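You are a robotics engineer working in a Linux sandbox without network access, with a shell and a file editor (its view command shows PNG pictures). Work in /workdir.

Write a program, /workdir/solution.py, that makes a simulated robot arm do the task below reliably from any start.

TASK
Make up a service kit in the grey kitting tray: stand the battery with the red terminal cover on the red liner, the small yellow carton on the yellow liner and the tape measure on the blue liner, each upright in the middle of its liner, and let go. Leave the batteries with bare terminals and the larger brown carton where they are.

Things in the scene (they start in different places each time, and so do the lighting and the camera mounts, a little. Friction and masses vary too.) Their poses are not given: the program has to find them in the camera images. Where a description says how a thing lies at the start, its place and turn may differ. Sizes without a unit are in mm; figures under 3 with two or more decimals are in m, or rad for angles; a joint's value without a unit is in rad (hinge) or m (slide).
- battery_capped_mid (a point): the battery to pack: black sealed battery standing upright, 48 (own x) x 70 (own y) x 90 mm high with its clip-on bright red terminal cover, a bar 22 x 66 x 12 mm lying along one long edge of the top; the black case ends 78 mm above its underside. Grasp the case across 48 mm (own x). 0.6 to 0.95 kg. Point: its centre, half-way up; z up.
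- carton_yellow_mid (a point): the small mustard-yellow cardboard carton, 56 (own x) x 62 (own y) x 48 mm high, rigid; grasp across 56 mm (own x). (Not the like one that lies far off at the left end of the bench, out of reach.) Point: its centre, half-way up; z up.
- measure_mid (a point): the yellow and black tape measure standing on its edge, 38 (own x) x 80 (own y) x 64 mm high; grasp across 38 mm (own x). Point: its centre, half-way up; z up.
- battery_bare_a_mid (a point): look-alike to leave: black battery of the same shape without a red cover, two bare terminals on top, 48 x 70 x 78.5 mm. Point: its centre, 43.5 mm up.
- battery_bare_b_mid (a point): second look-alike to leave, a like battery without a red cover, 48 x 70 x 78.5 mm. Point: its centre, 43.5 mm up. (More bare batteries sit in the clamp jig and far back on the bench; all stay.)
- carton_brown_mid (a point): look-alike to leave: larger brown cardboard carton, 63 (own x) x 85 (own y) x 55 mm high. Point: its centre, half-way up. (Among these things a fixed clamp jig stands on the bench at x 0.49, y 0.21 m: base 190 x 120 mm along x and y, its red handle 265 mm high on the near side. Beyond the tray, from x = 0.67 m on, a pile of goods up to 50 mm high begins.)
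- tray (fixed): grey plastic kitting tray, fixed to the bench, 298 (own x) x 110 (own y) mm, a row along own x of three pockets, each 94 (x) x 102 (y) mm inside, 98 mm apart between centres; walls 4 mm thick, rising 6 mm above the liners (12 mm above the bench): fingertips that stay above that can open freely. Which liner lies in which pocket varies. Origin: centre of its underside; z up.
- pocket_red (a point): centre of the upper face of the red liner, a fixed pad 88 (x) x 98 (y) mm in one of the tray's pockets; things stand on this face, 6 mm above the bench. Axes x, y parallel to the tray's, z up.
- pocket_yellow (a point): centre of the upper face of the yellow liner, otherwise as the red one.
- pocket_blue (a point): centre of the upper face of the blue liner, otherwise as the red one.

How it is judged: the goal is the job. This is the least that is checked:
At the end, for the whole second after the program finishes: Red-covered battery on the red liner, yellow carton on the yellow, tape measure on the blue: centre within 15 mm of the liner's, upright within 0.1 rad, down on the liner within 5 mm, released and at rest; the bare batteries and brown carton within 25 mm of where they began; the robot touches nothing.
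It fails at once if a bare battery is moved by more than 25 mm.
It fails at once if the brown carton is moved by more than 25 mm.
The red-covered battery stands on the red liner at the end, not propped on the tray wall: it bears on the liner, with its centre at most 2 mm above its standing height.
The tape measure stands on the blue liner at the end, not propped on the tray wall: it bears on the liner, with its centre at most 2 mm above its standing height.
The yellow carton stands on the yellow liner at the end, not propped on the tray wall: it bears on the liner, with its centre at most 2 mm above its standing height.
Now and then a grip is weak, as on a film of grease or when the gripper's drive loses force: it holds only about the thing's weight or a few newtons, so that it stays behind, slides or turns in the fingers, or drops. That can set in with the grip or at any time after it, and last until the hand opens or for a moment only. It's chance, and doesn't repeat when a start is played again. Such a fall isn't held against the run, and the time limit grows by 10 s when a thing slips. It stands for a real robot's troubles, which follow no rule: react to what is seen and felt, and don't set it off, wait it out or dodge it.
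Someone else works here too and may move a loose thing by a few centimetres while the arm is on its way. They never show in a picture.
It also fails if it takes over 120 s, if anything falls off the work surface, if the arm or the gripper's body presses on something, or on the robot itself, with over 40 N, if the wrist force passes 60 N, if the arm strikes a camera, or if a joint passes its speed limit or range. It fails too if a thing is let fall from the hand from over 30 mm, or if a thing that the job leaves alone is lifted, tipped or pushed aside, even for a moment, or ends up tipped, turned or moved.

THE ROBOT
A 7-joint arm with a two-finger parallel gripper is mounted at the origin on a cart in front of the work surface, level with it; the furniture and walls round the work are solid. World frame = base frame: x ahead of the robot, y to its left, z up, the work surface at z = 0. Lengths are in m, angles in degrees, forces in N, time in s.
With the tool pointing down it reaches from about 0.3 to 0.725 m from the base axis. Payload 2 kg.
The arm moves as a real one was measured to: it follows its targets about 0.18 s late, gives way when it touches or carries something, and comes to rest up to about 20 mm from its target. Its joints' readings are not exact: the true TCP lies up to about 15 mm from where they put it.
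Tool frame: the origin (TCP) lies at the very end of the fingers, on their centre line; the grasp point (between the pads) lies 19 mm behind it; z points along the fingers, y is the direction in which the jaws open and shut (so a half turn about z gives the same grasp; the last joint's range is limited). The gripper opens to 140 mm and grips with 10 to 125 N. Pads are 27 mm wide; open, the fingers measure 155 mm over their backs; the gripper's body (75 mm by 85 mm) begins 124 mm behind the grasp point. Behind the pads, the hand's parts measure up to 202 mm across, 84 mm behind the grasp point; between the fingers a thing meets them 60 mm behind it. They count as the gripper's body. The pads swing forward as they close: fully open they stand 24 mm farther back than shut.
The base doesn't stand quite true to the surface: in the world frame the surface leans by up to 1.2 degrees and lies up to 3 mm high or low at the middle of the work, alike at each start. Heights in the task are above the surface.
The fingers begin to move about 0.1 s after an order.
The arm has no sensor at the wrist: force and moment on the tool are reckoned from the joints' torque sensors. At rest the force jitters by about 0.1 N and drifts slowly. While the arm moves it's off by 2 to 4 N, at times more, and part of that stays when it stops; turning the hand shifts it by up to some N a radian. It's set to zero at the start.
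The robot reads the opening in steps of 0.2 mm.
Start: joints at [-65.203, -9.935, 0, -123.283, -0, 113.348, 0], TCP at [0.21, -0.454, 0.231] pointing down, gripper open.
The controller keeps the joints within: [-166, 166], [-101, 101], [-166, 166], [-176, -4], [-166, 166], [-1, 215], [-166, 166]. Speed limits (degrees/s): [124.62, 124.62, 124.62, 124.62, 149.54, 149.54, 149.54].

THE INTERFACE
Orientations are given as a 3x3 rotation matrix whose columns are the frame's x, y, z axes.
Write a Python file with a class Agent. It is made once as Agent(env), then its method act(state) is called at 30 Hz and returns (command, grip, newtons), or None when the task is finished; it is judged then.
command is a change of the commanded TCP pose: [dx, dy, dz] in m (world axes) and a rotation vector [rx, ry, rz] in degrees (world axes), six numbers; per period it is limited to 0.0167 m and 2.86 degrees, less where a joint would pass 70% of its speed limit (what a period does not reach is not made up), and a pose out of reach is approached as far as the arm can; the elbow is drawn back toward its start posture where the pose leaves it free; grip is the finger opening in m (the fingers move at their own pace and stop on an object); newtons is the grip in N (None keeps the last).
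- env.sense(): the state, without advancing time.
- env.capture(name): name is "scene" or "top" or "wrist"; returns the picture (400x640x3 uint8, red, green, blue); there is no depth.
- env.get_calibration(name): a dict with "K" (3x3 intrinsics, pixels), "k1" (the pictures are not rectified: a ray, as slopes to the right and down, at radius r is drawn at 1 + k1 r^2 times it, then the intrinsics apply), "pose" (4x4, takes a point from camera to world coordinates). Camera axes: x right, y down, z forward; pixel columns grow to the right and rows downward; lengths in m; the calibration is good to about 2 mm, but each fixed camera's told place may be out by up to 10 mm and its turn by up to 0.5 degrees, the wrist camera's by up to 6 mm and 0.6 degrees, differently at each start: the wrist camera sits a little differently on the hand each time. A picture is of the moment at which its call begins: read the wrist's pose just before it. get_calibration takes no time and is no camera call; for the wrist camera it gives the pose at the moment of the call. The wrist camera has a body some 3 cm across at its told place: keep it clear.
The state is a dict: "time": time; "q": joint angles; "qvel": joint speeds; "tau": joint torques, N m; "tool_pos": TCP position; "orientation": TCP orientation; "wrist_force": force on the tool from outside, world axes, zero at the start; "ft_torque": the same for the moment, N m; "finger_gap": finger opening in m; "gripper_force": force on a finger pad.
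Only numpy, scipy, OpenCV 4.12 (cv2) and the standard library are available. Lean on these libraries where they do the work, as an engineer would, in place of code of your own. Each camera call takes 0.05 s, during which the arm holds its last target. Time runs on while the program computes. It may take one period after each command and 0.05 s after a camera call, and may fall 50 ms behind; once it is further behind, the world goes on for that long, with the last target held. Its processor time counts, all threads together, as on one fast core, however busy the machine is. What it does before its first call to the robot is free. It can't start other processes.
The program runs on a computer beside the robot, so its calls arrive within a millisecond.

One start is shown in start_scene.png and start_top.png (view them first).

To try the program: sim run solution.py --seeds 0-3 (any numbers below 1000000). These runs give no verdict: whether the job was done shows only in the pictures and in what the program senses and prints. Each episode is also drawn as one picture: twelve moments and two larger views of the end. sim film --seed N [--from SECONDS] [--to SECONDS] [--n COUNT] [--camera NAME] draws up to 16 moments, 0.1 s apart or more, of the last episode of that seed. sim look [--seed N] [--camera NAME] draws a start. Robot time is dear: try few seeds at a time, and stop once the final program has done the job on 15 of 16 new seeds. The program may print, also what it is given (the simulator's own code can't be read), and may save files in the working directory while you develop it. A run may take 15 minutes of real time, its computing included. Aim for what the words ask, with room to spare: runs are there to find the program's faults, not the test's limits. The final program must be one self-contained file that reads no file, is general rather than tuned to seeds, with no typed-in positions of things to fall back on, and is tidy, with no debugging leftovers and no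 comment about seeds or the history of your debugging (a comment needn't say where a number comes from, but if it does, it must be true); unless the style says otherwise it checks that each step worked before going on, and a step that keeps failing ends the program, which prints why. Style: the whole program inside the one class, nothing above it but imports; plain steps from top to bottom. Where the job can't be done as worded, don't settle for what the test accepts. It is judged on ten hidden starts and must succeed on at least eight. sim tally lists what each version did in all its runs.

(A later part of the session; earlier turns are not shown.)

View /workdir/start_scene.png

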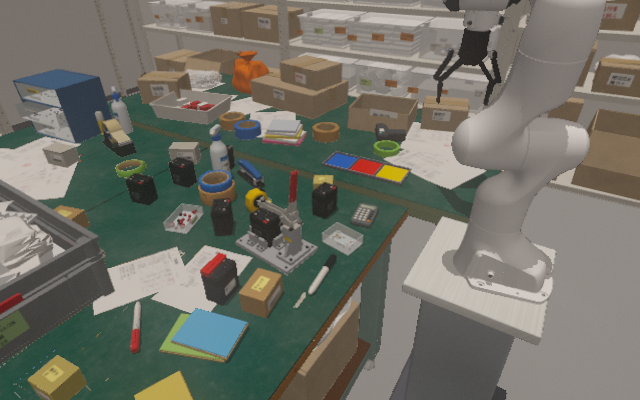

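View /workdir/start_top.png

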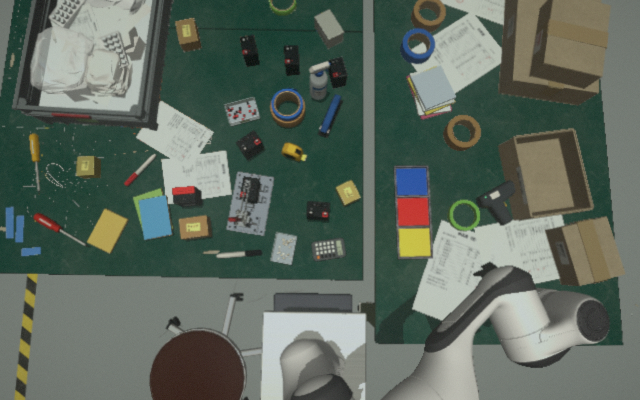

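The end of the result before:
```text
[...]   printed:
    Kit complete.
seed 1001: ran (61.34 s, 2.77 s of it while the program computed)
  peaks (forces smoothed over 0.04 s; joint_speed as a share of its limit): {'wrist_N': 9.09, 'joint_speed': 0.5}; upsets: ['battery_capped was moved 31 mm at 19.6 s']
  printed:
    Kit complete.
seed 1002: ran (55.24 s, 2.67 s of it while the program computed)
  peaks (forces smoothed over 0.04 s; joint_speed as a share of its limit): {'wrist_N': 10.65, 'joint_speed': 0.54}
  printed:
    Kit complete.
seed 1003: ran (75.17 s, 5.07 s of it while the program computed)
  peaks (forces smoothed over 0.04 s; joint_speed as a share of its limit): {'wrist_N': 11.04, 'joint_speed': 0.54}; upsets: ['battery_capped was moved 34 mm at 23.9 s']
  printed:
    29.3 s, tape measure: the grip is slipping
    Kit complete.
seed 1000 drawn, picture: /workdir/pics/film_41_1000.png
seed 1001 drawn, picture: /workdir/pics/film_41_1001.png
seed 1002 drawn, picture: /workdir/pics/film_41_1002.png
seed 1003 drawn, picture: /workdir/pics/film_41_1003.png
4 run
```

```bash
cd /workdir; cat > ends.py <<'E'
import sys,glob,cv2,numpy as np
O=[]
for s in sys.argv[1:]:
    f=max(glob.glob(f'pics/film_*_{s}.png'),key=lambda f:int(f.split('_')[1]));o=cv2.imread(f)[675:].copy();cv2.putText(o,s,(10,60),0,1.2,(0,255,255),2);O.append(o)
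cv2.imwrite('d/m.png',np.vstack(O))
E
python3 ends.py 1000 1001 1002 1003
```

View /workdir/d/m.png

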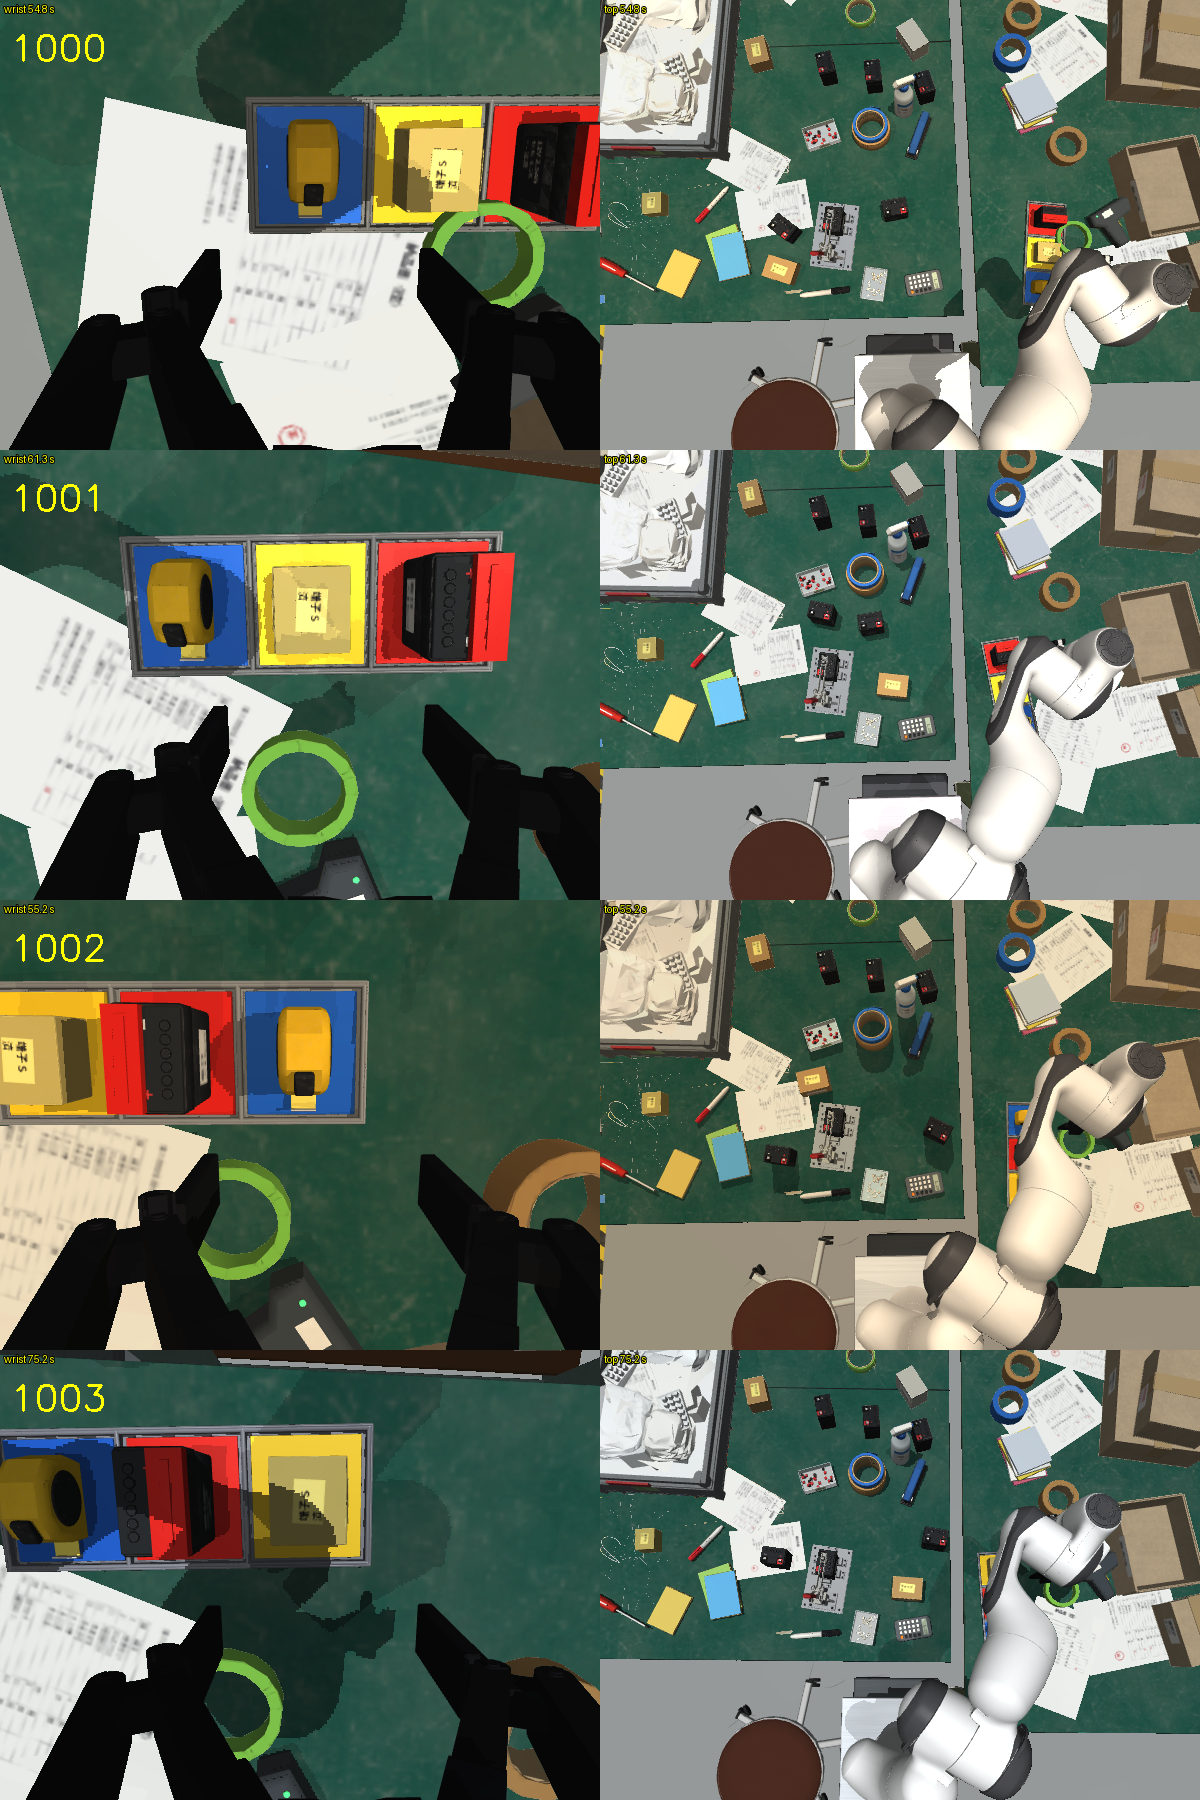

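```bash
cd /workdir; sim run solution.py --seeds 1004-1007 | grep -v drawn; python3 ends.py 1004 1005 1006 1007; sim tally | tail -2
```

View /workdir/d/m.png

```text
seed 1004: ran (54.96 s, 2.67 s of it while the program computed)
  peaks (forces smoothed over 0.04 s; joint_speed as a share of its limit): {'wrist_N': 9.84, 'joint_speed': 0.57}; upsets: ['battery_capped was moved 32 mm at 4.0 s']
  printed:
    Kit complete.
seed 1005: ran (58.97 s, 2.55 s of it while the program computed)
  peaks (forces smoothed over 0.04 s; joint_speed as a share of its limit): {'wrist_N': 9.78, 'joint_speed': 0.58}
  printed:
    Kit complete.
seed 1006: ran (59.73 s, 2.68 s of it while the program computed)
  peaks (forces smoothed over 0.04 s; joint_speed as a share of its limit): {'wrist_N': 8.41, 'joint_speed': 0.52}; upsets: ['battery_capped was moved 27 mm at 4.5 s']
  printed:
    Kit complete.
seed 1007: ran (74.58 s, 4.55 s of it while the program computed)
  peaks (forces smoothed over 0.04 s; joint_speed as a share of its limit): {'wrist_N': 9.75, 'joint_speed': 0.52}; upsets: ['battery_capped was moved 19 mm at 19.9 s']
  printed:
    26.1 s, battery: the grip is slipping
    Kit complete.
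4 run
version 22, dev.py: 1 runs, on seeds 19; peak wrist force 20 N, highest fall 66 mm, largest shift of a thing to be left alone 0 mm
version 23, solution.py as it stands: 8 runs, on seeds 1000-1007; peak wrist force 11 N, highest fall 0 mm, largest shift of a thing to be left alone 0 mm
```

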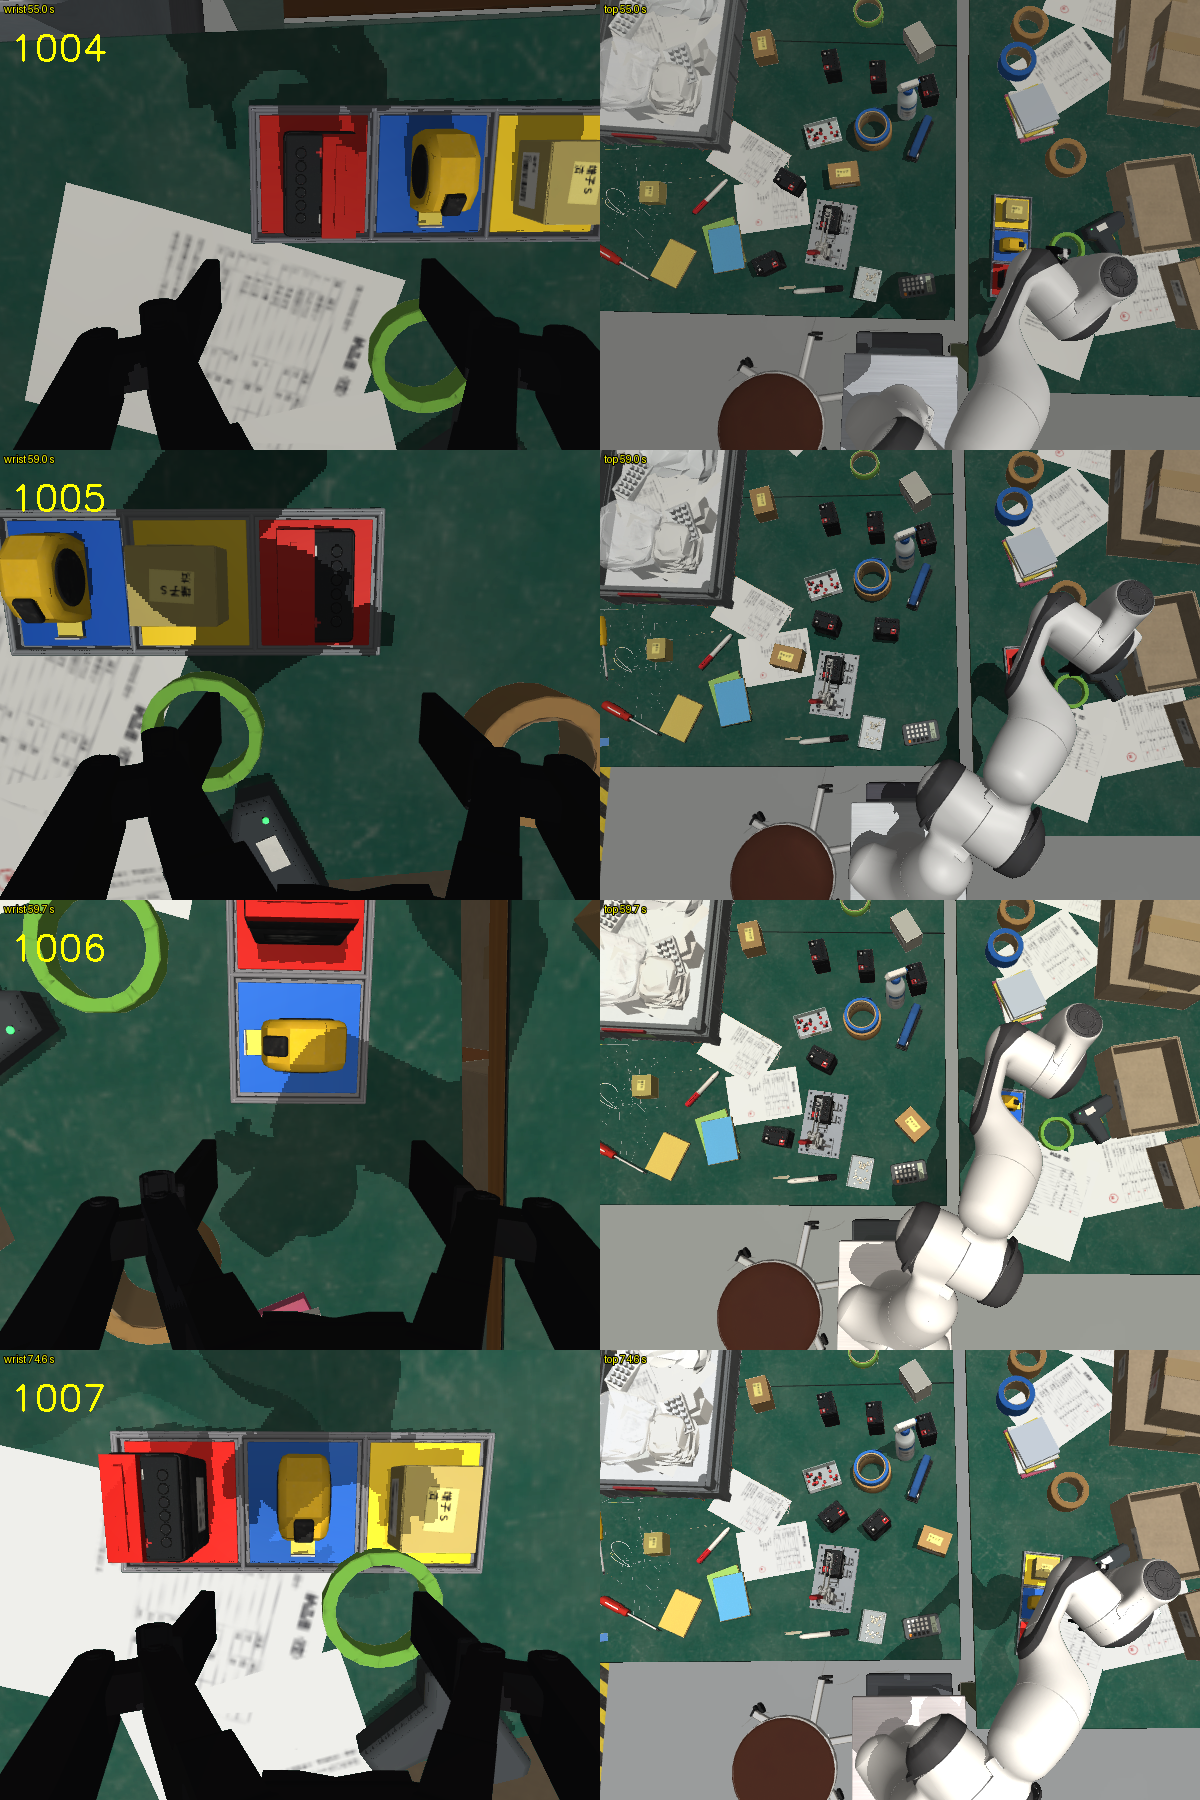

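```bash
cd /workdir; sim film --seed 1006 --camera wrist --from 45 --n 12; sim run solution.py --seeds 1008-1011 | grep -v drawn; python3 ends.py 1008 1009 1010 1011
```

```text
picture: /workdir/pics/part_0_1006.png
seed 1008: ran (54.69 s, 2.24 s of it while the program computed)
  peaks (forces smoothed over 0.04 s; joint_speed as a share of its limit): {'wrist_N': 11.39, 'joint_speed': 0.54}; upsets: ['battery_capped was moved 19 mm at 4.8 s']
  printed:
    Kit complete.
seed 1009: ran (65.07 s, 2.97 s of it while the program computed)
  peaks (forces smoothed over 0.04 s; joint_speed as a share of its limit): {'wrist_N': 8.83, 'joint_speed': 0.67}; upsets: ['battery_capped was moved 32 mm at 5.4 s']
  printed:
    Kit complete.
seed 1010: ran (61.5 s, 2.9 s of it while the program computed)
  peaks (forces smoothed over 0.04 s; joint_speed as a share of its limit): {'wrist_N': 10.7, 'joint_speed': 0.51}
  printed:
    Kit complete.
seed 1011: ran (61.78 s, 2.7 s of it while the program computed)
  peaks (forces smoothed over 0.04 s; joint_speed as a share of its limit): {'wrist_N': 12.37, 'joint_speed': 0.53}; upsets: ['battery_capped was moved 32 mm at 22.2 s']
  printed:
    Kit complete.
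4 run
```

View /workdir/pics/part_0_1006.png

View /workdir/d/m.png

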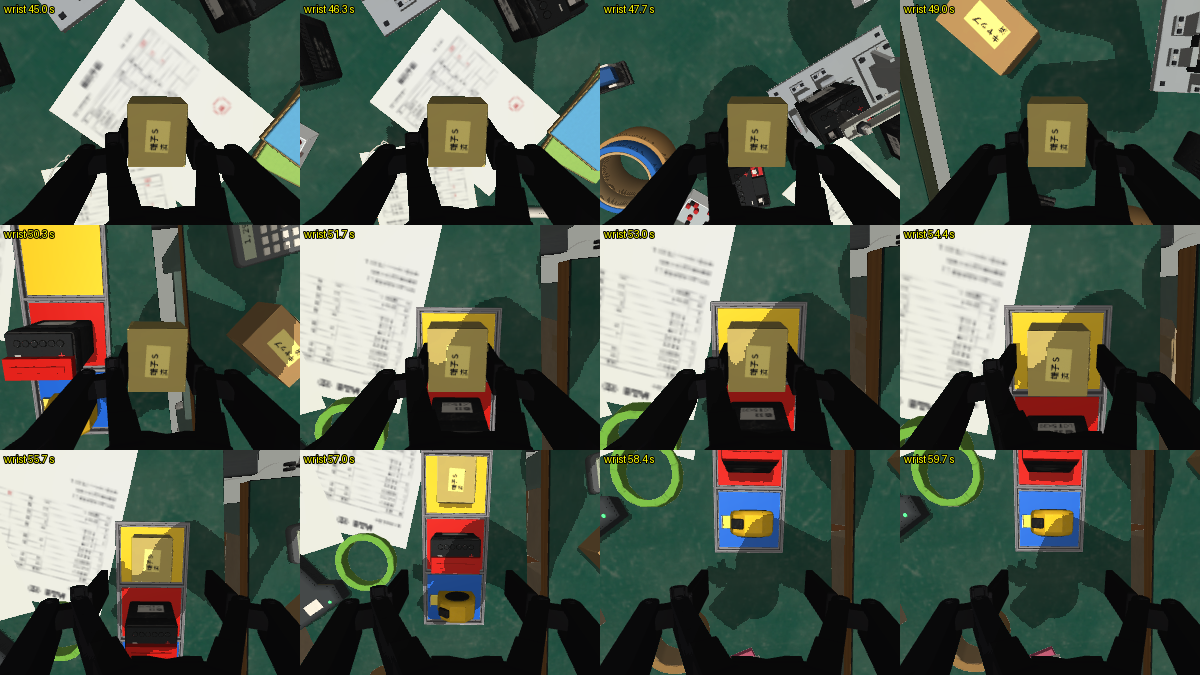

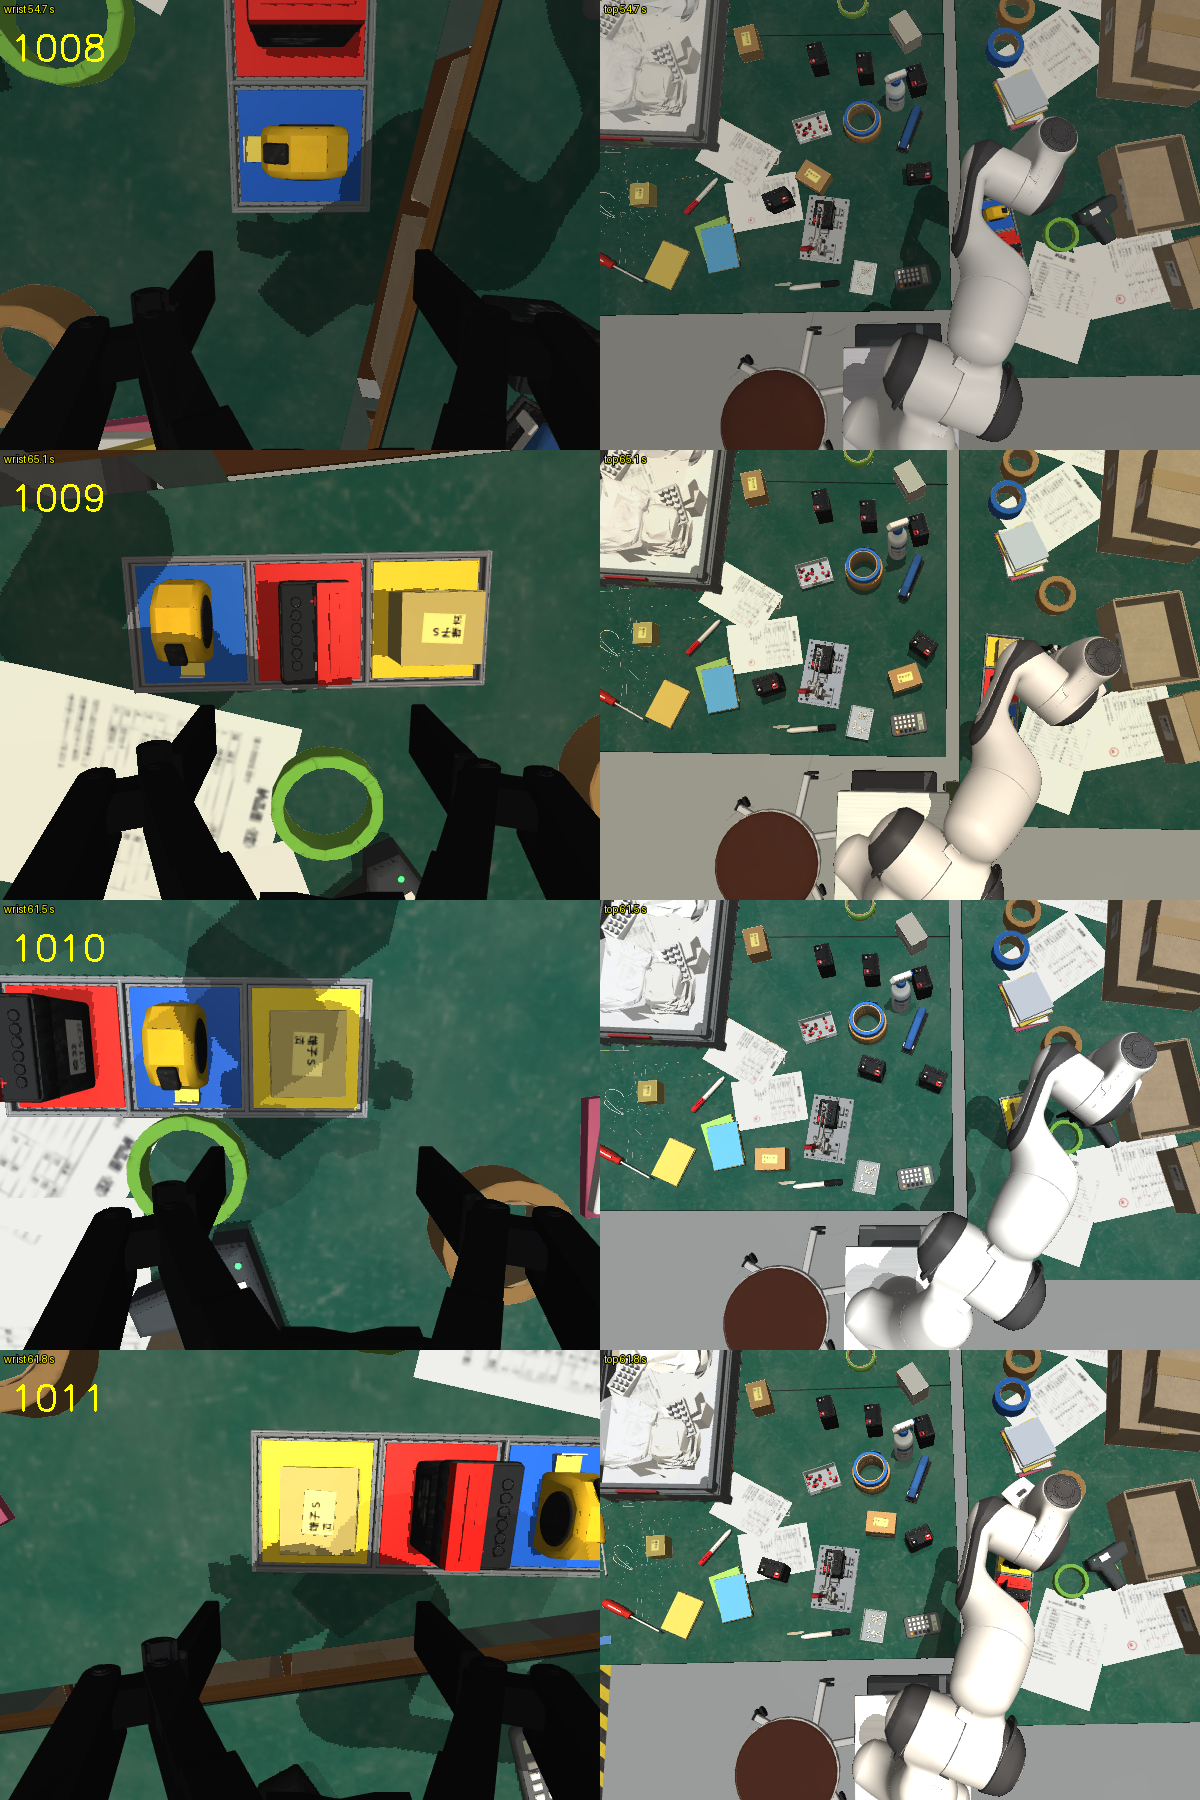

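```bash
cd /workdir; sim film --seed 1008 --camera wrist --from 47 --n 8; sim run solution.py --seeds 1012-1015 | grep -v drawn; python3 ends.py 1012 1013 1014 1015; sim tally | tail -12
```

```text
picture: /workdir/pics/part_1_1008.png
seed 1012: ran (57.32 s, 2.28 s of it while the program computed)
  peaks (forces smoothed over 0.04 s; joint_speed as a share of its limit): {'wrist_N': 8.25, 'joint_speed': 0.5}
  printed:
    Kit complete.
seed 1013: ran (60.38 s, 5.88 s of it while the program computed)
  peaks (forces smoothed over 0.04 s; joint_speed as a share of its limit): {'wrist_N': 12.33, 'joint_speed': 0.52}; upsets: ['battery_capped was moved 30 mm at 6.0 s']
  printed:
    23.3 s, battery: the hand met something
    29.0 s, battery: the hand met something
    30.4 s, battery: not seen where it was expected
    35.9 s, battery: the hand met something
    37.3 s, battery: not seen where it was expected
    49.2 s, battery: the hand met something
    50.7 s, battery: not seen where it was expected
    58.1 s, battery: it does not stand upright in the middle of its liner
    Stopped: could not pack the battery: it does not stand upright in the middle of its liner
seed 1014: ran (80.85 s, 4.47 s of it while the program computed)
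  peaks (forces smoothed over 0.04 s; joint_speed as a share of its limit): {'wrist_N': 10.46, 'joint_speed': 0.52}
  printed:
    26.4 s, carton: the grip is slipping
    34.8 s, carton: the grip is slipping
    Kit complete.
seed 1015: ran (66.68 s, 3.58 s of it while the program computed)
  peaks (forces smoothed over 0.04 s; joint_speed as a share of its limit): {'wrist_N': 11.17, 'joint_speed': 0.59}; upsets: ['battery_capped was moved 29 mm at 4.2 s']
  printed:
    11.1 s, carton: the grip is slipping
    Kit complete.
4 run
version 12, dev_10.py: 1 runs, on seeds 10; peak wrist force 10 N, highest fall 0 mm, largest shift of a thing to be left alone 0 mm
version 13, dev_3.py: 1 runs, on seeds 3; peak wrist force 3 N, highest fall 0 mm, largest shift of a thing to be left alone 0 mm
version 14, dev_12.py: 1 runs, on seeds 12; peak wrist force 3 N, highest fall 0 mm, largest shift of a thing to be left alone 0 mm
version 15, dev_3.py: 1 runs, on seeds 3; peak wrist force 3 N, highest fall 0 mm, largest shift of a thing to be left alone 0 mm
version 16, dev_12.py: 1 runs, on seeds 12; peak wrist force 7 N, highest fall 1 mm, largest shift of a thing to be left alone 0 mm
version 17, dev_14.py: 1 runs, on seeds 14; peak wrist force 10 N, highest fall 0 mm, largest shift of a thing to be left alone 0 mm
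version 18, dev_11.py: 1 runs, on seeds 11; peak wrist force 8 N, highest fall 0 mm, largest shift of a thing to be left alone 0 mm
version 19, dev_14.py: 1 runs, on seeds 14; peak wrist force 10 N, highest fall 0 mm, largest shift of a thing to be left alone 0 mm
version 20, dev_12.py: 1 runs, on seeds 12; peak wrist force 7 N, highest fall 0 mm, largest shift of a thing to be left alone 0 mm
version 21, dev.py: 1 runs, on seeds 18; peak wrist force 11 N, highest fall 6 mm, largest shift of a thing to be left alone 0 mm
version 22, dev.py: 1 runs, on seeds 19; peak wrist force 20 N, highest fall 66 mm, largest shift of a thing to be left alone 0 mm
version 23, solution.py as it stands: 16 runs, on seeds 1000-1015; peak wrist force 12 N, highest fall 0 mm, largest shift of a thing to be left alone 0 mm
```

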